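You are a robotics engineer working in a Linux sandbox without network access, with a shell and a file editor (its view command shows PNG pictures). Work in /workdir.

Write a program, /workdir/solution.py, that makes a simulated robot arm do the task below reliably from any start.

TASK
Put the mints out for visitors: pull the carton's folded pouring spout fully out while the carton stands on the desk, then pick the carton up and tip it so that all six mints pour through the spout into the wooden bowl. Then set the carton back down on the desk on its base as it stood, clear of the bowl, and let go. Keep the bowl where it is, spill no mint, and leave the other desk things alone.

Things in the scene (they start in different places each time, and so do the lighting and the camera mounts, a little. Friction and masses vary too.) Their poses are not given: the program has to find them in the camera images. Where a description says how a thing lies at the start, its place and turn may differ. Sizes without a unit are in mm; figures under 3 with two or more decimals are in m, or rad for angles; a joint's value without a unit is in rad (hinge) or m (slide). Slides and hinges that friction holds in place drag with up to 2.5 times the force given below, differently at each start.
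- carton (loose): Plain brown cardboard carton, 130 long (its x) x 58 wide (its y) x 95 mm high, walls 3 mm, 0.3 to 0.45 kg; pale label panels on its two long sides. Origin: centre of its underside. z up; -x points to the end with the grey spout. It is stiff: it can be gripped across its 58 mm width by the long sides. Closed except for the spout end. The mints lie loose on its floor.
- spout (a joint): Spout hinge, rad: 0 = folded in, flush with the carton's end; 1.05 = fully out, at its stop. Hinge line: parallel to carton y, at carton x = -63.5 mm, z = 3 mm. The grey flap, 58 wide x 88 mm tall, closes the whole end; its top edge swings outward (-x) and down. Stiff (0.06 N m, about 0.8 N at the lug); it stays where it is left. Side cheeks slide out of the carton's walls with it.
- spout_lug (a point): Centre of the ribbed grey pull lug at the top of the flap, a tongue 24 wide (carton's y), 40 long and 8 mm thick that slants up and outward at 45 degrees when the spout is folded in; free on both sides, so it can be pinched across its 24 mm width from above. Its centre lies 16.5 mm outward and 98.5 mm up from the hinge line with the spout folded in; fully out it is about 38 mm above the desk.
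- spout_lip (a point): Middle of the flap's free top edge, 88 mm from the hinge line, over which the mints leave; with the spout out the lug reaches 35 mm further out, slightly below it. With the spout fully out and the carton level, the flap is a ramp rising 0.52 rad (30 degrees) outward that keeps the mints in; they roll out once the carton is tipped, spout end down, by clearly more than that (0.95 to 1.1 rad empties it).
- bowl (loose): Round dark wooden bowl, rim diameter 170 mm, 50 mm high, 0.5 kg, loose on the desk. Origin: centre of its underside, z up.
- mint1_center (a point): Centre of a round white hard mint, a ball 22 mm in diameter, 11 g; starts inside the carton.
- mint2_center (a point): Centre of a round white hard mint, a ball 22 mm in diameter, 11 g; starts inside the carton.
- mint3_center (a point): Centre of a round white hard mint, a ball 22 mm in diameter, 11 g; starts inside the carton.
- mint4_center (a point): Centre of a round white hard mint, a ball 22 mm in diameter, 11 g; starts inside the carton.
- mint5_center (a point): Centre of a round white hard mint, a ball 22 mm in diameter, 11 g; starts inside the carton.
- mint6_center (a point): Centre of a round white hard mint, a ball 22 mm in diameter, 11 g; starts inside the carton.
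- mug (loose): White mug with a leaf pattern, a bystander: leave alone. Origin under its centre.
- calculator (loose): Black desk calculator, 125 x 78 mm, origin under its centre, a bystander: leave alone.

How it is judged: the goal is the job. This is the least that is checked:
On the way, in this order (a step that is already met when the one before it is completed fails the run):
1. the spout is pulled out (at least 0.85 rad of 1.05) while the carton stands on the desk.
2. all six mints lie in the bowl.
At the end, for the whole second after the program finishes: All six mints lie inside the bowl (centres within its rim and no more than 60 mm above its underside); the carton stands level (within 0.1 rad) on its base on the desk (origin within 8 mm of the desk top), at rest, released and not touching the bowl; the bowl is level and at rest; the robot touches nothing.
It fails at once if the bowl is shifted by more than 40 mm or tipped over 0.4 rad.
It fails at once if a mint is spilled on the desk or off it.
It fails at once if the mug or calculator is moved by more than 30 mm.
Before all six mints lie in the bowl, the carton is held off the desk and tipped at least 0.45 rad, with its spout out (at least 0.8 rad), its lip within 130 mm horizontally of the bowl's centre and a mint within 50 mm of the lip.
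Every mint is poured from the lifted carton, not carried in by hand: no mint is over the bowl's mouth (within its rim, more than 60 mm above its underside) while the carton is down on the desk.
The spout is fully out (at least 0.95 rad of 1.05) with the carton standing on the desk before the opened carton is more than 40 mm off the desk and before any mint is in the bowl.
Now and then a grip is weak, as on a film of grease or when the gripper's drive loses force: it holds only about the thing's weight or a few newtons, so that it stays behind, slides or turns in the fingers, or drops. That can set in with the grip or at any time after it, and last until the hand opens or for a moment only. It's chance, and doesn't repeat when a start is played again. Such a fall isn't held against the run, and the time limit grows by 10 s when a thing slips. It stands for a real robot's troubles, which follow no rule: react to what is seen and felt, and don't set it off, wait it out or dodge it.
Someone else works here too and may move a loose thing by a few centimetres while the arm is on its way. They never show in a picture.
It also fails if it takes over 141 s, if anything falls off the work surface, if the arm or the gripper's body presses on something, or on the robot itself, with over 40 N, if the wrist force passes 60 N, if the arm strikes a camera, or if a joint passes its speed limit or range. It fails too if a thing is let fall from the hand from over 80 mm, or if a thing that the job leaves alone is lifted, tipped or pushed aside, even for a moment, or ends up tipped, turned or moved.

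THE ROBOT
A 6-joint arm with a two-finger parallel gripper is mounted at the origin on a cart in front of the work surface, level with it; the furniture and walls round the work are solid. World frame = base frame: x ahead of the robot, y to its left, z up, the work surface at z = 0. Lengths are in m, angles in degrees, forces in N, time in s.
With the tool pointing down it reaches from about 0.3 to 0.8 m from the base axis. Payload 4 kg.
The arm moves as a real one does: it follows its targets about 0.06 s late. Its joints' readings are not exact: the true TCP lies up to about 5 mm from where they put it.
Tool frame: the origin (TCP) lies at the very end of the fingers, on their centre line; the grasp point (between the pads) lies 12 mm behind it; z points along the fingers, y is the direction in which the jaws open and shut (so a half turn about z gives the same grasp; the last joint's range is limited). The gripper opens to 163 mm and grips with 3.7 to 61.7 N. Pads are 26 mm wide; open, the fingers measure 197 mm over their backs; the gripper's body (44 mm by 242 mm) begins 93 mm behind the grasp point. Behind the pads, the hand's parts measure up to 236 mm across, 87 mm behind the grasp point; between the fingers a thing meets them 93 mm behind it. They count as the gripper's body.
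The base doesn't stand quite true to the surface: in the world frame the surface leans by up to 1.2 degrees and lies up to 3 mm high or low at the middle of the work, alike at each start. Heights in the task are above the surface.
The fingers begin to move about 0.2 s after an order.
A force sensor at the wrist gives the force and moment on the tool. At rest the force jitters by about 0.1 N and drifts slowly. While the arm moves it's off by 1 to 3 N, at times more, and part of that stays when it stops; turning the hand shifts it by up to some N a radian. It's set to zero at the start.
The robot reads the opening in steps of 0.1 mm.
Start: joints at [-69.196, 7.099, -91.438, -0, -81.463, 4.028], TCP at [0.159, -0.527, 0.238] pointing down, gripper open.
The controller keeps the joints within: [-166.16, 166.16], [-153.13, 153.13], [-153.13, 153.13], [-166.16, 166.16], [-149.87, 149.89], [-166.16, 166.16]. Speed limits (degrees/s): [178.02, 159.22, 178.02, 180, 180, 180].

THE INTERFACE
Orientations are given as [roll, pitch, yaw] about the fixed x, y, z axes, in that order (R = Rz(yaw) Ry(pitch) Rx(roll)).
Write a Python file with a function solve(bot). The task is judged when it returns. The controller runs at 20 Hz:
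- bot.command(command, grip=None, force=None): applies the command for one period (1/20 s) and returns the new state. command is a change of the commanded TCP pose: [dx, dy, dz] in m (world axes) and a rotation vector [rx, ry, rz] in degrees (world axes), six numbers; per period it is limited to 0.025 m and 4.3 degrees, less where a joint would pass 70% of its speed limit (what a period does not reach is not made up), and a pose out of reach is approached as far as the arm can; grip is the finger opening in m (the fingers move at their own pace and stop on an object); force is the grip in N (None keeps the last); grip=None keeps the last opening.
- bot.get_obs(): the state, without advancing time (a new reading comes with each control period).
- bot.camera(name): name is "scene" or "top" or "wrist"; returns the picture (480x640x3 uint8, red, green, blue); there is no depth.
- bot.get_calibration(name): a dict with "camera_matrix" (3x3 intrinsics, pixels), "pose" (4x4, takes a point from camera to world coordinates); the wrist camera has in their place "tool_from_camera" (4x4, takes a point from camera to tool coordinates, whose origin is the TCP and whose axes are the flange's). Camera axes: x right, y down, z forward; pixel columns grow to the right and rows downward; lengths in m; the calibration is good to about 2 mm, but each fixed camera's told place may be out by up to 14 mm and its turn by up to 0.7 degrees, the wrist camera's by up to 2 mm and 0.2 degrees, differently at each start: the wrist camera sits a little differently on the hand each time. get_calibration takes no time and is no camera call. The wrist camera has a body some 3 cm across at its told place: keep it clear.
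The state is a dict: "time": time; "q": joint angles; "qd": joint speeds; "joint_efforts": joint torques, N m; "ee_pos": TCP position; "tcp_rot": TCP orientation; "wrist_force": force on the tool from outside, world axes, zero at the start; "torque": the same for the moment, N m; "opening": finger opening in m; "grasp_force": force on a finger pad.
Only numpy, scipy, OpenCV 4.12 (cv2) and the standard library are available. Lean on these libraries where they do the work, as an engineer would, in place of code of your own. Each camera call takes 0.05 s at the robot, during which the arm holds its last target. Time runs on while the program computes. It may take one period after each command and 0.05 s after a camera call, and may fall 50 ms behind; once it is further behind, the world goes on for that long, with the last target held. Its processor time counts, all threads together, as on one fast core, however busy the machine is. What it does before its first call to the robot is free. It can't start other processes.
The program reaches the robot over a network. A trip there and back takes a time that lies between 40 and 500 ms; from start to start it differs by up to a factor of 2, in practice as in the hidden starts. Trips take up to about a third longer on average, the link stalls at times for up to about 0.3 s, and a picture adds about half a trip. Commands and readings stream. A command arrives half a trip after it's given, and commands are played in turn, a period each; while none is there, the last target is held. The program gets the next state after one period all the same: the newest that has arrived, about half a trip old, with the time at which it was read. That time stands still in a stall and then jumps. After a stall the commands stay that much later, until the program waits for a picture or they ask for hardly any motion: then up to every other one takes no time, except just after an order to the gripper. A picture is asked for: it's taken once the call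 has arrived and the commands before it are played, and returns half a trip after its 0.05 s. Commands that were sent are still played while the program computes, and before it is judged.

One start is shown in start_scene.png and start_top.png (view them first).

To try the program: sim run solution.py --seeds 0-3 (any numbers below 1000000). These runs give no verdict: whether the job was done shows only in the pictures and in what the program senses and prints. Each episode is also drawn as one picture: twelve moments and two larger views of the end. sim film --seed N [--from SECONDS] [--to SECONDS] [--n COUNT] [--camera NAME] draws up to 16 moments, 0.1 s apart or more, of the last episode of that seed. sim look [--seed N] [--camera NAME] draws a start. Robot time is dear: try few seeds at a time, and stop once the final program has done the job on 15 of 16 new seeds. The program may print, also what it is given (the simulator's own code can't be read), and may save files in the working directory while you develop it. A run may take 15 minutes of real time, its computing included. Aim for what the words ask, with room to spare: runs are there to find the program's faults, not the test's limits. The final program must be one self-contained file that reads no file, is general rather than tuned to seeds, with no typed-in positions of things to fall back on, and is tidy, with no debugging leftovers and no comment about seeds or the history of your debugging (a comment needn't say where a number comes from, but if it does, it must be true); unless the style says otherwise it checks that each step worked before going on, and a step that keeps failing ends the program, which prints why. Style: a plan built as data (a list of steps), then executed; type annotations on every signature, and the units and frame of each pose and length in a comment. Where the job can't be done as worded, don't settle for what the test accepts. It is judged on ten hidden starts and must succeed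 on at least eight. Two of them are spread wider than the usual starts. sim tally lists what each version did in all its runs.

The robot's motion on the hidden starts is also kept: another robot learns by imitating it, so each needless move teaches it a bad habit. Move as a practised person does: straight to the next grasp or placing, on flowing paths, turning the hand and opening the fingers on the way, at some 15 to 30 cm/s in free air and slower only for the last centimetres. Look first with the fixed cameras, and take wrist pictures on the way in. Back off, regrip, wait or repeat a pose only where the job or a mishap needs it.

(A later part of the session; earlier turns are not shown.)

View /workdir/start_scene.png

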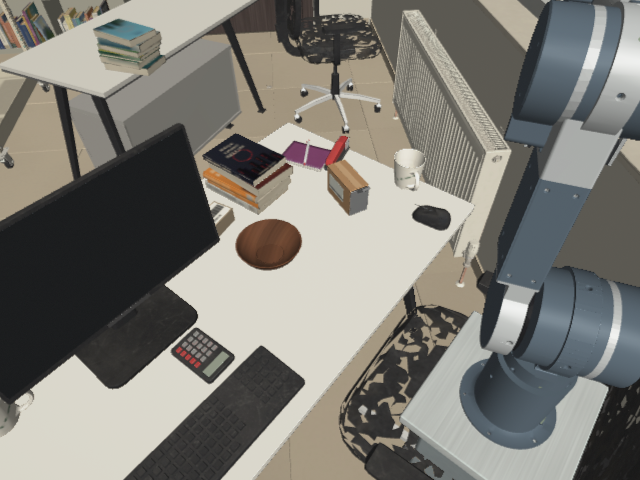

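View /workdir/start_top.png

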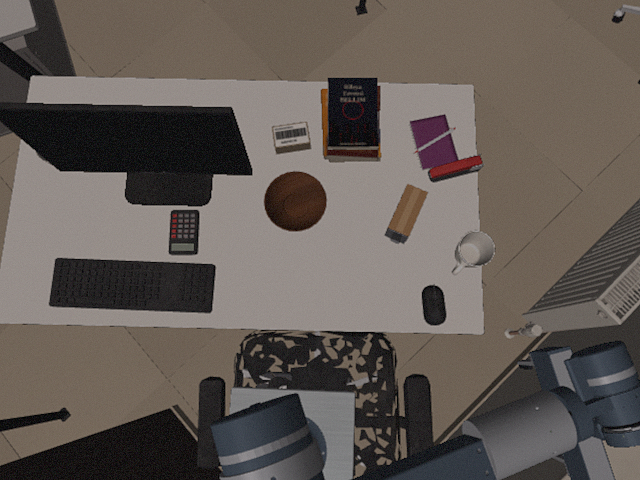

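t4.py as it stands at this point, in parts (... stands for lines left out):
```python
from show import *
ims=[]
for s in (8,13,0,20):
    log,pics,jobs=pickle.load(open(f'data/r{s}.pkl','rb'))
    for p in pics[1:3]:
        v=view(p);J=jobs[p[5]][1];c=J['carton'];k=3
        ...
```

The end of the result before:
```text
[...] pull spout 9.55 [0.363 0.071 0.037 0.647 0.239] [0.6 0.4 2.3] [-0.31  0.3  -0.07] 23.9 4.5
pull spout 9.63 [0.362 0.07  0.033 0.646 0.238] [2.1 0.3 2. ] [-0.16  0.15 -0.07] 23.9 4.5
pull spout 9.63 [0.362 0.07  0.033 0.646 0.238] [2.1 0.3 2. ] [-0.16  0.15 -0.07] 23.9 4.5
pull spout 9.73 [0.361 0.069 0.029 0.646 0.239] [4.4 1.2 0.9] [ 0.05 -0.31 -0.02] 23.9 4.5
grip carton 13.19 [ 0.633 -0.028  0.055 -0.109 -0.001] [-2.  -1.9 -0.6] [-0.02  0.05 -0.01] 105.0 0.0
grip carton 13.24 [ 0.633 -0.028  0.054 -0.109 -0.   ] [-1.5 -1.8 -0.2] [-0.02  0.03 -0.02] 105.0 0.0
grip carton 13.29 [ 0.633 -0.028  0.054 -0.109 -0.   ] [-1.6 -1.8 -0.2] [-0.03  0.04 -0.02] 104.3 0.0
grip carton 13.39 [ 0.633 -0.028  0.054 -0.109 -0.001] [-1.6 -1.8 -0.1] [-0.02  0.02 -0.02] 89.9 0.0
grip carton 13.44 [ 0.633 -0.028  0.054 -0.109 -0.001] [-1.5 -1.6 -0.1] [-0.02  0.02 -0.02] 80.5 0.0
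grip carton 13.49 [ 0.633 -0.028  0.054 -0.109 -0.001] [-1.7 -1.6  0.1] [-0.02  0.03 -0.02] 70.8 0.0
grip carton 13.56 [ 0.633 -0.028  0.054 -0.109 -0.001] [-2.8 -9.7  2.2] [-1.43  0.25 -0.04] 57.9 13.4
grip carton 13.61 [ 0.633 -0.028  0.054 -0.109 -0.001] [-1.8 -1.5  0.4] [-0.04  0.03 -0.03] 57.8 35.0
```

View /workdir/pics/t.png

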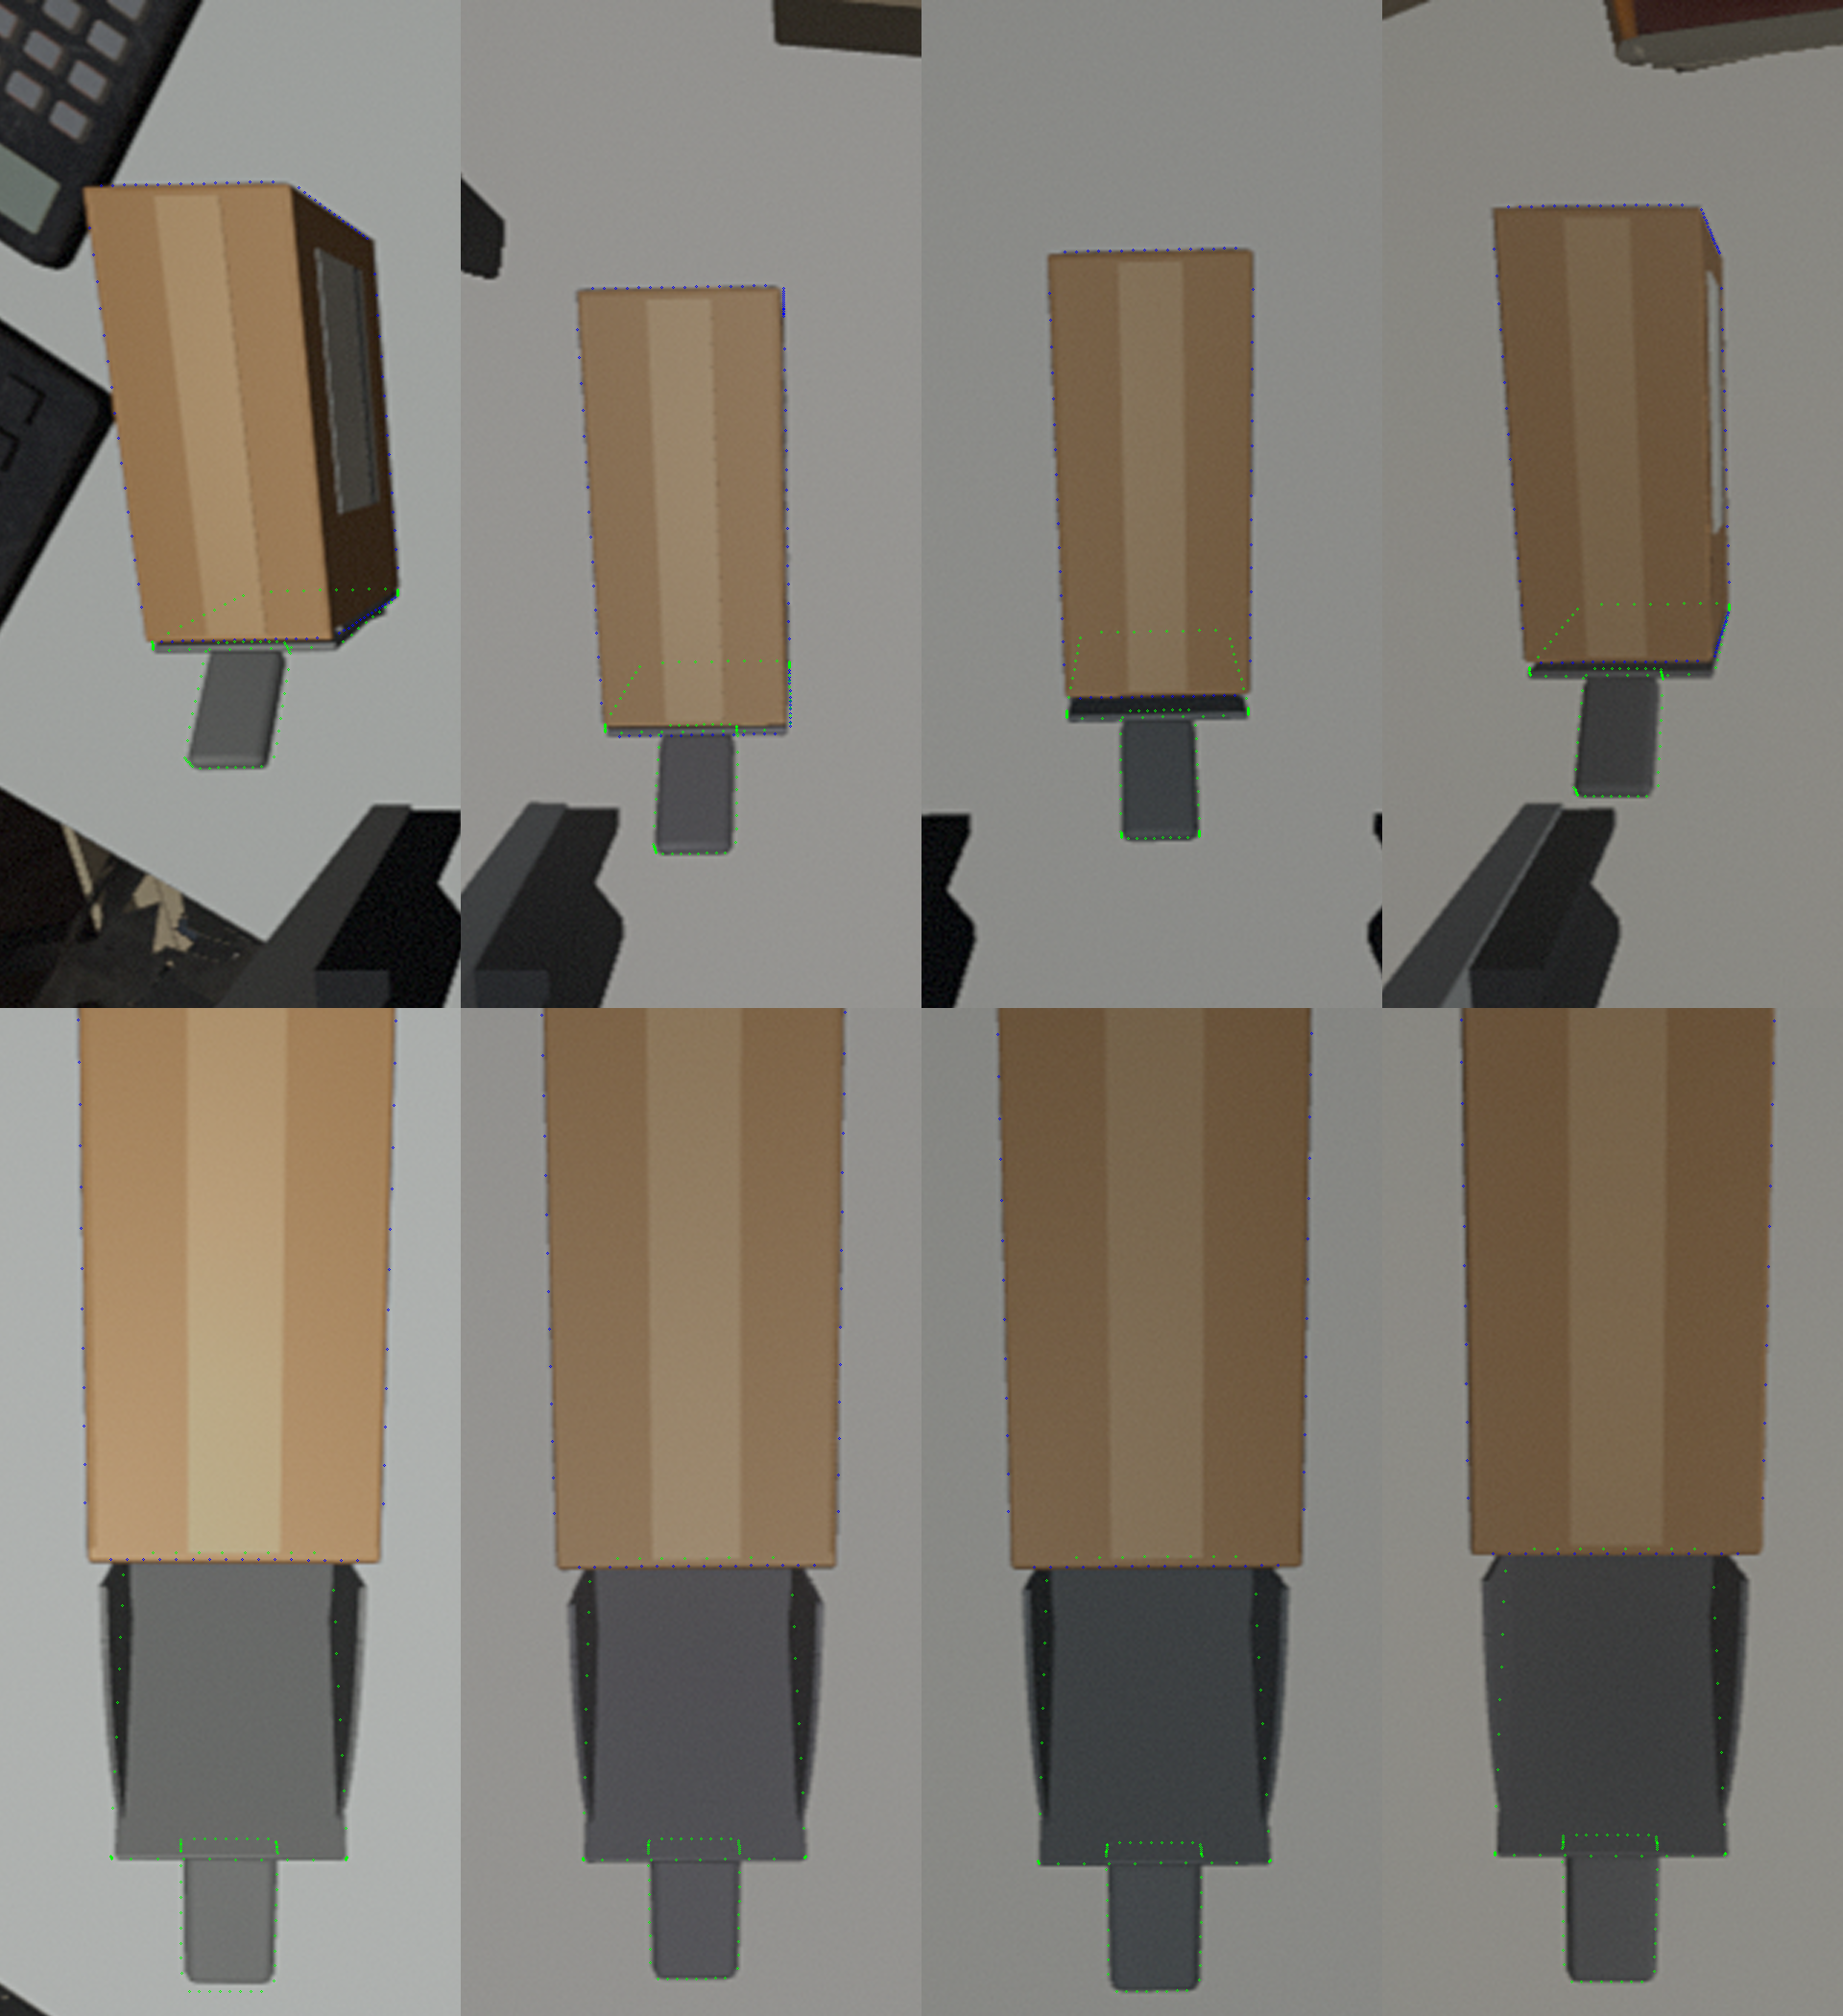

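```bash
cd /workdir; python3 - <<'E'
from ed import Ed
e=Ed()
e.between("LUG_GRIP = ","BUMP_FORCE",'''LUG_GRIP = np.array([-0.022, 0, 0.104, 0, 0])  # Pose, flap frame: on the lug's outer half
LUG_PINCH = np.array([0, 0, 0.002, 0, 0])  # Pose, hand frame: puts the lug nearer the fingertips
BODY_GRIP = np.array([-0.012, 0, 0.058, 0, 0])  # Pose, carton frame: a little above its middle
LUG_OPENING, LUG_RELEASE, BODY_OPENING = 0.060, 0.034, 0.092  # m between the pads
LUG_FORCE = 4.5  # N of grip, light enough for the lug to pivot between the pads
BODY_FORCE, LANDING_FORCE = 22.0, 8.0  # N of grip; on landing the pads give before the arm presses
OVERPULL = 0.06  # rad past the stop, for the lug's creep between the pads
''')
e.rep("BUMP_FORCE = 18.0","BUMP_FORCE = 22.0")
e.rep("        self.warm = np.clip(","        self.chroma = red - blue\n        self.warm = np.clip(")
e.rep("(red - blue) / (red + blue + 0.1)","self.chroma / (red + blue + 0.1)")
e.rep("        self.dark = np.clip((1 - green) / 0.6, 0, 1)\n","        self.shade = 1 - green\n        self.dark = np.clip(self.shade / 0.6, 0, 1)\n        self.grey = self.shade * (1 - self.warm)\n")
e.between("def fit_outline","    change = np.zeros",'''def fit_outline(view: View, layer: Array, sharp: Array, outline: Callable[[Pose], Array],
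                guess: Pose, freedom: Pose) -> tuple[Pose, float]:
    """Snap an outline to the picture's edges; returns the world Pose and the share that matched.

    Both layers are high inside the outline: the first finds the edges and the sharp one, linear in
    the colours, places them. freedom is the guess's uncertainty (m, rad, world axes; 0 = known).
    """
''')
e.between("            step = sample(view.colour","        edges = probes","            contrast = sample(sharp, inside) - sample(sharp, outside)\n")
e.rep("fit_outline(view, view.warm, partial(carton_outline, view), guess, freedom)","fit_outline(view, view.warm, view.chroma, partial(carton_outline, view),\n                                    guess, freedom)")
e.rep("fit_outline(view, wood, lambda","fit_outline(view, wood, view.shade, lambda")
e.between("        step = sample(view.dark, middles","    return float(angles",'''        step = sample(view.grey, middles - normals) - sample(view.grey, middles + normals)
        scores[part] += np.mean(np.nan_to_num(step).clip(0), axis=1)
''')
e.rep("view.read(view.dark * (1 - view.warm), place","view.read(view.grey, place")
e.between("def pull_path","def pour_path",'''def pull_path(carton: Pose, angles: Array, lean: Any) -> Pose:
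    """World hand Poses pinching the lug at hinge angles (rad), at a lean (rad, carton frame)."""
    lugs = compose(flap_pose(carton, angles), LUG_GRIP + pose(pitch=lean + angles))
    return compose(lugs, LUG_PINCH)


''')
e.rep('"""The lean (rad, flap frame) with which the hand best follows the flap from angle (rad) on."""','"""The hand\'s best lean (rad, carton frame) for pulling the spout out from angle (rad)."""')
e.between("    def follow(","        steps = np.diff",'''    def follow(self, path: Pose, speed: Any = FAST, soft_end: bool = False,
               opening: Optional[float] = None, end_force: Optional[float] = None,
               holding: Optional[float] = None, guarded: bool = True) -> None:
        """Run along world hand Poses from rest to rest; speed and soft_end are as in timetable.

        The jaws go to opening (m) on the way, and the grip to end_force (N) near the end. Fails on
        a bump if guarded, and when the thing held (holding m wide) is lost or, unless it is being
        landed anyway, gripped only weakly.
        """
@@''')
i=e.s.index("@@");j=e.s.index("    def grasp(")
e.s=e.s[:i]+'''        times = timetable(path, speed, soft_end)  # s
        clock, rate, weak_periods, trouble = 0.0, 1.0, 0, None
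        while clock < times[-1] and rate > 0:
            clock += rate * PERIOD
            hand = pose(*(np.interp(clock, times, column) for column in path.T))  # world frame
            ending = np.linalg.norm((hand - path[-1])[:3]) < 0.04
            self.command(hand, opening, end_force if ending else None)
            if guarded and np.linalg.norm(self.state["wrist_force"]) > BUMP_FORCE:
                raise StepFailed("the hand bumped into something")
            if holding is not None:
                weak = end_force is None and self.state["grasp_force"] < 0.5 * self.force
                weak_periods = weak_periods + 1 if weak else 0
                if not self.holds(holding):
                    trouble = "it slipped out of the fingers"
                elif weak_periods > 5:
                    trouble = "the grip has gone weak"
            if trouble:
                rate -= 0.2
        if trouble:
            raise StepFailed(trouble)

'''+e.s[j:]
e.rep("class Arm:",'''def timetable(path: Pose, speed: Any, soft_end: bool) -> Array:
    """Times (s) at which to pass world Poses, from rest to rest and slowing for bends.

    speed is the limit in m/s, one for all or one a Pose; soft_end slows the last centimetres.
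    """
    steps = np.diff(path, axis=0) * [1, 1, 1, TURN_RADIUS, TURN_RADIUS]  # m
    lengths = np.linalg.norm(steps, axis=1) + 1e-9  # m
    along = np.r_[0, np.cumsum(lengths)]  # m
    bends = np.linalg.norm(np.diff(unit(steps), axis=0), axis=1) + 1e-9  # rad
    limit = np.where(soft_end & (along > along[-1] - 0.015), SLOW, speed)  # m/s
    limit[1:-1] = np.minimum(limit[1:-1], np.sqrt(ACCELERATION * lengths[1:] / bends))
    limit[[0, -1]] = 0
    pace = np.sqrt(np.min(limit ** 2 + 2 * ACCELERATION * np.abs(along[:, None] - along), axis=1))
    return np.r_[0, np.cumsum(2 * lengths / (pace[1:] + pace[:-1]))]


class Arm:''')
e.rep("world frame\n\n    def measured","world frame\n        self.force = 0.0  # N, of the last grasp\n\n    def measured")
e.between("    def hold_still","    def follow",'''    def command(self, hand: Pose, opening: Optional[float], force: Optional[float]) -> None:
        """One period toward a world hand Pose, optionally with an opening (m) and a grip (N)."""
        turn = Rotation.from_euler("ZYX", [hand[3], hand[4], np.pi])
        tcp = hand[:3] + turn.apply([0, 0, PAD_DEPTH])  # m, world frame
        change = np.r_[tcp - self.tcp, (turn * self.turn.inv()).as_rotvec(degrees=True)]
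        self.state = self.bot.command(change, grip=opening, force=force)
        self.tcp, self.turn = tcp, turn

''')
e.rep("        for _ in range(50):\n            self.hold_still(1, 0.0, force)","        self.force = force\n        for _ in range(40):\n            self.command(self.hand, 0.0, force)")
e.rep("self.hold_still(1, opening)","self.command(self.hand, opening, None)")
e.rep("        self.hold_still(2)\n","        for _ in range(2):  # the arm trails its target\n            self.command(self.hand, None, None)\n")
e.between("@dataclass\nclass Job",None,'''@dataclass
class Job:
    """The arm and what is known so far."""
    arm: Arm
    carton: Optional[Pose] = None  # world frame, where it was last seen or put down
    home: Optional[Pose] = None  # world frame, where the carton stood when first picked up
    bowl: Optional[Pose] = None  # world frame
    bowl_from_top: Optional[Pose] = None  # world frame, as the top camera places the bowl
    top_error: Optional[Pose] = None  # world axes, to be added to what the top camera reports
    grip: Optional[Pose] = None  # carton frame, the hand while it has the carton
    obstacles: Sequence[Obstacle] = ()
    spout: float = 0.0  # rad, hinge angle
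    pour_yaw: float = 0.0  # rad, world frame
    poured: bool = False


def stands_clear(job: Job) -> bool:
    """Whether the carton stands on the desk, clear of the bowl even with its spout out."""
    spine = place(job.carton, pose(x=np.linspace(-0.15, 0.045, 10))[:, :3])  # m, world frame
    gap = np.linalg.norm(spine[:, :2] - job.bowl[:2], axis=1).min() - BOWL_RADIUS  # m
    return abs(job.carton[4]) < 0.08 and abs(job.carton[2] - job.bowl[2]) < 0.012 and gap > 0.036


def spout_to_check(job: Job) -> bool:
    """Whether the spout still matters and the carton stands where it can be worked on."""
    return not job.poured and (job.home is None or stands_clear(job))


def spout_to_pull(job: Job) -> bool:
    """Whether the spout has to be pulled now."""
    return spout_to_check(job) and job.spout < SPOUT_OUT


def carton_to_move(job: Job) -> bool:
    """Whether the carton has to be poured from or put back."""
    return not (job.poured and stands_clear(job))


def in_hand(job: Job) -> bool:
    """Whether the carton has been gripped and not let go."""
    return job.grip is not None


def ready_to_pour(job: Job) -> bool:
    """Whether the hand has the carton with its spout out and mints in it."""
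    return in_hand(job) and not job.poured and job.spout >= SPOUT_OUT


def always(job: Job) -> bool:
    """The condition of a step that is never skipped."""
    return True


def survey(job: Job) -> None:
    """Find the carton, the bowl and the obstacles with the top camera."""
    view = job.arm.look("top")
    job.carton, job.bowl = spot_carton(view), spot_bowl(view)
    if job.carton is None:
        job.carton = spot_carton(job.arm.look("scene"))
    if job.carton is None or job.bowl is None:
        raise StepFailed("the carton or the bowl is not in sight")
    job.bowl_from_top = job.bowl
    job.obstacles = spot_obstacles(view, job.carton, job.bowl)


def locate_carton(job: Job, view: View) -> None:
    """Update the carton's world Pose: near where it was, else anywhere, else propped up askew."""
    level = job.carton * [1, 1, 1, 1, 0]
    freedom = pose(0.02, 0.02, 0.005, 0.2)
    carton = find_carton(view, [level + nearby(0.07, yaw=span(0.32, 0.08))], freedom)
    if carton is None:
        carton = spot_carton(view, freedom)
    if carton is None:
        around = nearby(0.1, 0.008, z=np.arange(0.01, 0.11, 0.03), yaw=span(0.45, 0.15))
        groups = (level + around + pose(pitch=pitch) for pitch in (0.3, -0.3, -0.6, 0.6, -0.9))
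        carton = find_carton(view, groups, pose(0.02, 0.02, 0.03, 0.2, 0.3))
    if carton is None:
        raise StepFailed("the wrist camera sees no upright carton")
    job.carton = carton


def approach(job: Job) -> None:
    """Come in above the lug and measure the carton and the bowl with the wrist camera."""
    arm = job.arm
    if in_hand(job):  # it has dropped or stayed behind, somewhere below the hand
        job.carton = compose(arm.hand, inverse(job.grip)) * [1, 1, 0, 1, 0] + pose(z=job.home[2])
        job.grip = None
    if arm.holds(CARTON_SIZE[1]):
        arm.release(BODY_OPENING)
    level = job.carton * [1, 1, 0, 1, 0]
    bowl_side = relative(level, job.bowl)[1]  # m, along the carton's y
    above = compose(level, pose(-0.07, bowl_side - np.clip(bowl_side, -0.28, 0.28), 0.25))
    arm.follow(curve(arm.hand, arm.hand + pose(z=above[2] - arm.hand[2]), above), guarded=False,
               opening=LUG_OPENING if job.home is None else BODY_OPENING)
    view, expected = arm.look("wrist"), job.carton
    locate_carton(job, view)
    angle = spout_angle(view, job.carton)  # rad; from here, wide angles all look much alike
    job.spout = max(angle, job.spout) if angle > 0.8 else angle
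    if job.top_error is None:
        job.top_error = np.clip(job.carton - expected, -0.025, 0.025) * [1, 1, 1, 0, 0]
        job.bowl = job.bowl + job.top_error
    bowl = find_bowl(view, job.bowl + nearby(0.08))
    if bowl is not None:
        job.bowl = bowl


def pull_spout(job: Job) -> None:
    """Pinch the lug and swing it about the hinge to the stop."""
    arm = job.arm
    lean = choose_lug_lean(job.carton, job.spout, job.obstacles)
    path = pull_path(job.carton, np.linspace(job.spout, SPOUT_STOP + OVERPULL, 40), lean)
    arm.follow(curve(arm.hand, path[0] + pose(z=0.06), path[0]), soft_end=True,
               opening=LUG_OPENING if job.spout < 0.7 else LUG_RELEASE + 0.006)
    arm.grasp(LUG_SIZE[1], LUG_FORCE)
    arm.follow(path, speed=0.14, soft_end=True, holding=LUG_SIZE[1])


def check_spout(job: Job) -> None:
    """Let go of the lug and, on the way up and over to the carton, see that the spout is out."""
    arm = job.arm
    arm.release(LUG_RELEASE)
    above = compose(job.carton, pose(-0.13, 0, 0.14, 0, -0.03))
    arm.follow(curve(arm.hand, arm.hand + pose(z=0.05), above), guarded=False)
    arm.command(arm.hand, BODY_OPENING, None)
    view = arm.look("wrist")
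    locate_carton(job, view)
    job.spout = spout_angle(view, job.carton)
    if job.spout < SPOUT_OUT:
        raise StepFailed(f"the spout is out by only {job.spout:.2f} rad", "pull spout")


def grip_carton(job: Job) -> None:
    """Grip the carton across its long sides."""
    arm = job.arm
    if job.home is None:
        job.home = job.carton
    lean, job.pour_yaw = choose_pour(job.carton, job.bowl, job.obstacles)
    grip = BODY_GRIP + pose(pitch=lean)  # carton frame
    hand = compose(job.carton, grip)  # world frame
    arm.follow(curve(arm.hand, hand + pose(z=0.09), hand + pose(z=0.06), hand), soft_end=True,
               opening=BODY_OPENING)
    arm.grasp(CARTON_SIZE[1], BODY_FORCE)
    job.grip = grip


def measure_grip(job: Job) -> Pose:
    """See how the carton now sits in the fingers; returns the grip's change (carton frame)."""
    if not job.arm.holds(CARTON_SIZE[1]):
        raise StepFailed("the carton is no longer in the fingers", "approach")
    view, hand, before = job.arm.look("wrist"), job.arm.hand, job.grip
    slides = pose_grid(x=span(0.04, 0.003), z=np.arange(-0.015, 0.05, 0.003))  # carton frame
    grips = [before[None]] + [before + slides + pose(pitch=turn)
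                              for turn in sorted(span(1.2, 0.15), key=abs)]
    carton = find_carton(view, (compose(hand, inverse(group)) for group in grips),
                         pose(0.02, 0.02, 0.02, 0.01, 0.3))
    if carton is not None:
        job.grip = relative(carton, hand) * [1, 0, 1, 0, 1]
    return job.grip - before


def carry(job: Job) -> None:
    """Lift the carton, bring its lip over the bowl and see that it has not slipped."""
    path = carry_path(job.carton, pour_path(job.bowl, job.pour_yaw, 0.0))
    job.arm.follow(compose(path, job.grip), speed=0.22, holding=CARTON_SIZE[1])
    slip = measure_grip(job)
    if np.linalg.norm(slip[:3]) > 0.015 or abs(slip[4]) > 0.15:
        raise StepFailed("the carton has shifted in the fingers")


def pour(job: Job) -> None:
    """See that the bowl is still in its place, then tip the carton, slowly while the mints roll."""
    arm = job.arm
    seen = find_bowl(arm.look("top"), job.bowl_from_top + nearby(0.06))
    if seen is not None and np.linalg.norm(seen - job.bowl_from_top) > 0.008:
        job.bowl, job.bowl_from_top = seen + job.top_error, seen
    tilts = np.linspace(0, POUR_TILT, 60)  # rad
    path = compose(pour_path(job.bowl, job.pour_yaw, tilts), job.grip)
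    path += np.interp(tilts, [0, 0.2], [1, 0])[:, None] * (arm.hand - path[0])
    speed = np.interp(tilts, [0.35, 0.5, 0.8, 0.95], [0.15, 0.08, 0.08, 0.14])  # m/s
    arm.follow(path, speed=speed, holding=CARTON_SIZE[1])
    job.poured = True


def set_down(job: Job) -> None:
    """Check the grip as the last mints run out, then right the carton and stand it where it was."""
    arm = job.arm
    measure_grip(job)
    held = compose(arm.hand, inverse(job.grip))  # the carton, world frame
    above = job.home + pose(z=CARRY_HEIGHT + 0.015)
    level = compose(compose(held, OPEN_LIP) * [1, 1, 1, 1, 0], -OPEN_LIP)  # righted about its lip
    level[2] = above[2]
    path = curve(held, level, level, above, above, above, job.home)
    arm.follow(compose(path, job.grip), soft_end=True, end_force=LANDING_FORCE,
               holding=CARTON_SIZE[1])
    job.carton = job.home


def let_go(job: Job) -> None:
    """Open the hand, draw it up and see that the carton stands clear of the bowl."""
    arm = job.arm
    arm.release(BODY_OPENING)
    job.grip = None
    clear = arm.hand + pose(z=0.1)  # world frame
    clear[4] = np.clip(clear[4], -0.2, 0.5)
    arm.follow(curve(arm.hand, arm.hand + pose(z=0.05), clear), guarded=False)
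    locate_carton(job, arm.look("wrist"))
    if not stands_clear(job):
        raise StepFailed("the carton does not stand clear of the bowl")


def check_mints(job: Job) -> None:
    """Count the mints in the bowl, with the second fixed camera if the first sees too few."""
    if not job.poured:
        raise StepFailed("the mints are still to be poured")
    most = 0
    for camera in ("top", "scene"):
        view = job.arm.look(camera)
        bowl = find_bowl(view, job.bowl + nearby(0.07))
        if bowl is not None:
            most = max(most, count_mints(view, bowl))
        if most >= MINT_COUNT:
            return
    job.poured = False
    raise StepFailed(f"only {most} of {MINT_COUNT} mints are seen in the bowl")


# -------------------------------------------------------------------------------------------- plan

@dataclass(frozen=True)
class Step:
    """An action, the condition under which it is done and the step to go on from if it fails."""
    name: str
    action: Callable[[Job], None]
    needed: Callable[[Job], bool]
    on_failure: str


PLAN = [
    Step("survey", survey, always, on_failure="survey"),
    Step("approach", approach, always, on_failure="approach"),
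    Step("pull spout", pull_spout, spout_to_pull, on_failure="check spout"),
    Step("check spout", check_spout, spout_to_check, on_failure="approach"),
    Step("grip carton", grip_carton, carton_to_move, on_failure="approach"),
    Step("carry", carry, ready_to_pour, on_failure="set down"),
    Step("pour", pour, ready_to_pour, on_failure="set down"),
    Step("set down", set_down, in_hand, on_failure="approach"),
    Step("let go", let_go, in_hand, on_failure="approach"),
    Step("check mints", check_mints, always, on_failure="check spout"),
]


def solve(bot: Any) -> None:
    """Execute the plan; a step that keeps failing ends the program."""
    job = Job(Arm(bot))
    names = [step.name for step in PLAN]
    failures = Counter()
    index = 0
    while index < len(PLAN):
        step = PLAN[index]
        try:
            if step.needed(job):
                step.action(job)
            index += 1
        except StepFailed as failure:
            failures[step.name] += 1
            if failures[step.name] >= MAX_FAILURES:
                print(f"Giving up, '{step.name}' keeps failing: {failure}")
                return
            print(f"'{step.name}' failed: {failure}")
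            index = names.index(failure.resume or step.on_failure)
    print("Done: the mints are in the bowl and the carton stands on the desk.")
''')
e.rep('''    """A step's check did not pass; the message says why."""
''','''    """A step's check did not pass."""

    def __init__(self, reason: str, resume: Optional[str] = None) -> None:
        """resume names the step to go on from, where that is not the plan's usual one."""
        super().__init__(reason)
        self.resume = resume
''')
e.rep("from dataclasses","from collections import Counter\nfrom dataclasses")
e.rep("LIP = np.array([0, 0, 0.088, 0, 0])  # Pose, flap frame","OPEN_LIP = np.array([-0.140, 0, 0.047, 0, 0])  # Pose, carton frame, with the spout fully out")
e.between("    lip = compose(flap_pose(pose()","def carry_path",'''    height = np.interp(tilts, [0, 0.5], [CARRY_HEIGHT + OPEN_LIP[2], LIP_HEIGHT])  # m, bowl frame
    lips = compose(pose(*bowl[:3], yaw), pose(LIP_SETBACK, 0, height, 0, -tilts))
    return compose(lips, -OPEN_LIP)


''')
e.rep("def rotation(",'''def nearby(reach: float, step: float = 0.005, **axes: Array) -> Pose:
    """World offsets up to reach m along x and y, step m apart, combined with any other axes."""
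    return pose_grid(x=span(reach, step), y=span(reach, step), **axes)


def rotation(''')
e.rep('''def spot_carton(view: View) -> Optional[Pose]:
    """The standing carton's world Pose anywhere in the work area, or None."""''','''def spot_carton(view: View, freedom: Pose = pose(0.02, 0.02, yaw=0.2)) -> Optional[Pose]:
    """The standing carton's world Pose anywhere in the work area, or None; see fit_outline."""''')
e.rep("[candidates.reshape(-1, 5)], pose(0.02, 0.02, yaw=0.2))","[candidates.reshape(-1, 5)], freedom)")
e.save()
E
cat > t5.py <<'E'
from show import *
import solution as S,types
np.set_printoptions(precision=4,suppress=True,linewidth=200)
fo=S.fit_outline;sh=[]
def f(*a):
    r=fo(*a);sh.append(round(r[1],2));return r
S.fit_outline=f
for s in sys.argv[1:]:
    log,pics,jobs=pickle.load(open(f'data/r{s}.pkl','rb'));print('seed',s)
    for p in pics:
        v=view(p);J=jobs[p[5]][1];sh.clear();out=''
        if p[1]=='wrist' and abs(p[3]['opening']-.058)>.001:
            j=types.SimpleNamespace(carton=J['carton']*[1,1,1,1,0]+pose(.011,.013,0,.03));locate_carton(j,v);out=f'{j.carton} {spout_angle(v,j.carton):.2f}'
            if p[0]=='approach': out+=str(find_bowl(v,J['bowl']+nearby(.07)))
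        elif p[1]=='wrist':
            arm=types.SimpleNamespace(holds=lambda w:1,look=lambda n:v,hand=hand(p[3]))
            j=types.SimpleNamespace(arm=arm,grip=[x[1]['grip'] for x in jobs if 'grip' in x[1]][0]);out=measure_grip(j)
        elif p[0]=='survey': out=f'{spot_carton(v)} {spot_bowl(v)}'
        else:
            b=find_bowl(v,J['bowl']+nearby(.07));out=f'{b} {None if b is None else count_mints(v,b)}'
        print('  ',p[0],p[1],out,sh)
E
python3 t5.py 0 1 3 6 8 9 13 18 20
```

```bash
cd /workdir; mkdir -p looks; time for s in $(seq 100 199); do f=$(sim look --seed $s --camera top | cut -d' ' -f2); mv $f looks/$s.png; done; ls looks | wc -l
```

```text
seed 0
   survey top [ 0.5947  0.0133  0.     -0.4875  0.    ] [ 0.5445 -0.2573  0.      0.      0.    ] [0.64, 1.0]
   approach wrist [ 0.5836  0.0197 -0.0071 -0.4787  0.    ] 0.09[ 0.5378 -0.2524 -0.0063  0.      0.    ] [1.0, 1.0]
   check spout wrist [ 0.5823  0.0211 -0.0071 -0.4744  0.    ] 1.02 [1.0]
   carry wrist [ 0.0026  0.      0.0002  0.     -0.0175] [1.0]
   pour top [ 0.5462 -0.2579 -0.0063  0.      0.    ] 3 [0.86]
   pour wrist [ 0.0024  0.      0.0006  0.     -0.003 ] [1.0]
   check mints top [ 0.5457 -0.2583 -0.0063  0.      0.    ] 6 [1.0]
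seed 1
   survey top [ 0.5093 -0.1762  0.      0.1462  0.    ] [0.6366 0.0674 0.     0.     0.    ] [0.65, 0.95]
   approach wrist [ 0.5194 -0.1871 -0.0067  0.1815  0.    ] 0.09[ 0.6431  0.0589 -0.0067  0.      0.    ] [1.0, 1.0]
   check spout wrist [ 0.5184 -0.1868 -0.0065  0.1767  0.    ] 1.03 [1.0]
   carry wrist [ 0.0033 -0.     -0.0003  0.      0.0033] [1.0]
   pour top [ 0.6388  0.0656 -0.0067  0.      0.    ] 4 [0.84]
   pour wrist [ 0.0007 -0.     -0.0053  0.     -0.0274] [0.85, 0.4, 0.32, 0.72, 0.0, 0.85, 0.0, 0.46, 0.0, 0.4, 0.0, 0.0, 0.0, 0.0, 0.0, 0.0, 0.45, 0.27]
   check mints top [ 0.6383  0.0671 -0.0067  0.      0.    ] 6 [1.0]
seed 3
   survey top [ 0.5197 -0.1849  0.      0.2297  0.    ] [0.5018 0.0263 0.     0.     0.    ] [0.62, 1.0]
   approach wrist [ 0.5172 -0.1672 -0.0057  0.2655  0.    ] 0.05[ 0.4962  0.0428 -0.005   0.      0.    ] [1.0, 0.69]
   check spout wrist [ 0.517  -0.167  -0.007   0.2683  0.    ] 1.06 [1.0]
   carry wrist [ 0.004   0.     -0.      0.      0.0029] [0.97]
   pour top [ 0.5026  0.025  -0.005   0.      0.    ] 4 [0.59]
   pour wrist [ 0.0038  0.     -0.0001  0.     -0.0004] [0.87]
   check mints top [ 0.5026  0.0252 -0.005   0.      0.    ] 6 [0.71]
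seed 6
   survey top [0.5386 0.1079 0.     0.11   0.    ] [ 0.5831 -0.1367  0.      0.      0.    ] [0.74, 1.0]
   approach wrist [ 0.5392  0.1135 -0.0081  0.0955  0.    ] 0.03[ 0.5834 -0.1302 -0.003   0.      0.    ] [1.0, 0.58]
   check spout wrist [ 0.5369  0.1114 -0.0077  0.0959  0.    ] 0.97 [1.0]
   carry wrist [ 0.0018  0.      0.0014  0.     -0.0214] [0.95]
   pour top [ 0.584  -0.1363 -0.003   0.      0.    ] 3 [0.85]
   pour wrist [ 0.0019  0.      0.002   0.     -0.0192] [1.0]
   check mints top [ 0.5838 -0.137  -0.003   0.      0.    ] 6 [1.0]
seed 8
   survey top [0.4972 0.1556 0.     0.6223 0.    ] [ 0.6512 -0.2091  0.      0.      0.    ] [1.0, 1.0]
   approach wrist [ 0.4913  0.1691 -0.0104  0.6393  0.    ] 0.05[ 0.6504 -0.1981 -0.009   0.      0.    ] [0.85, 0.97]
   check spout wrist [ 0.4915  0.1682 -0.0072  0.6447  0.    ] 0.98 [1.0]
   carry wrist [ 0.0041 -0.      0.0027  0.      0.0146] [0.9]
   pour top [ 0.6541 -0.21   -0.009   0.      0.    ] 4 [0.86]
   pour wrist [ 0.0041 -0.      0.0033  0.      0.0101] [0.99]
   check mints top [ 0.6541 -0.2103 -0.009   0.      0.    ] 6 [1.0]
seed 9
   survey top [ 0.5831 -0.2421  0.      0.2262  0.    ] [0.6861 0.0196 0.     0.     0.    ] [0.85, 1.0]
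   approach wrist [ 0.5696 -0.2419 -0.006   0.2536  0.    ] 0.04[ 0.6688  0.0223 -0.0046  0.      0.    ] [1.0, 1.0]
   check spout wrist [ 0.5706 -0.2419 -0.0053  0.2542  0.    ] 1.06 [1.0]
   carry wrist [0.0037 0.     0.0005 0.     0.0072] [0.97]
   pour top [ 0.6878  0.0192 -0.0046  0.      0.    ] 5 [0.85]
   pour wrist [0.0036 0.     0.0002 0.     0.0005] [0.96]
   check mints top [ 0.6875  0.02   -0.0046  0.      0.    ] 6 [1.0]
seed 13
   survey top [0.6505 0.0743 0.     0.2892 0.    ] [ 0.5594 -0.2709  0.      0.      0.    ] [1.0, 1.0]
   approach wrist [ 0.6285  0.0666 -0.007   0.305   0.    ] 0.04[ 0.5404 -0.2736  0.0005  0.      0.    ] [1.0, 0.62]
   check spout wrist [ 0.627   0.0652 -0.0079  0.313   0.    ] 1.03 [1.0]
   carry wrist [ 0.0014  0.      0.0006  0.     -0.0087] [1.0]
   pour top [ 0.5597 -0.2705  0.0005  0.      0.    ] 3 [0.85]
   pour wrist [ 0.0015  0.      0.0007  0.     -0.0125] [0.97]
   check mints top [ 0.5593 -0.2709  0.0005  0.      0.    ] 6 [1.0]
seed 18
   survey top [ 0.4874 -0.2026  0.      0.2748  0.    ] [0.5652 0.1078 0.     0.     0.    ] [0.73, 0.62]
   approach wrist [ 0.4845 -0.2098 -0.005   0.3226  0.    ] 0.09None [1.0, 0.0]
   check spout wrist [ 0.483  -0.2111 -0.0051  0.3156  0.    ] 1.03 [1.0]
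   carry wrist [ 0.0024  0.      0.0044  0.     -0.0155] [1.0]
   pour top [ 0.5667  0.1047 -0.0049  0.      0.    ] 4 [0.68]
   pour wrist [ 0.0024  0.      0.0044  0.     -0.0208] [0.97]
   check mints top [ 0.567   0.1058 -0.0049  0.      0.    ] 6 [0.9]
seed 20
   survey top [ 0.6423 -0.0453  0.     -0.1346  0.    ] [ 0.6151 -0.3544  0.      0.      0.    ] [0.88, 1.0]
   approach wrist [ 0.6439 -0.0276 -0.0075 -0.1168  0.    ] 0.07[ 0.6152 -0.3358 -0.0056  0.      0.    ] [0.92, 1.0]
   check spout wrist [ 0.6445 -0.0288 -0.0066 -0.1083  0.    ] 1.02 [1.0]
   carry wrist [ 0.0015  0.      0.0008  0.     -0.004 ] [0.95]
   pour top [ 0.6166 -0.3555 -0.0056  0.      0.    ] 1 [0.84]
   pour wrist [ 0.0014  0.      0.0006  0.     -0.0021] [0.93]
   check mints top [ 0.6166 -0.3558 -0.0056  0.      0.    ] 6 [1.0]
```

```text
100

real	2m48.023s
user	0m2.904s
sys	0m0.835s
```

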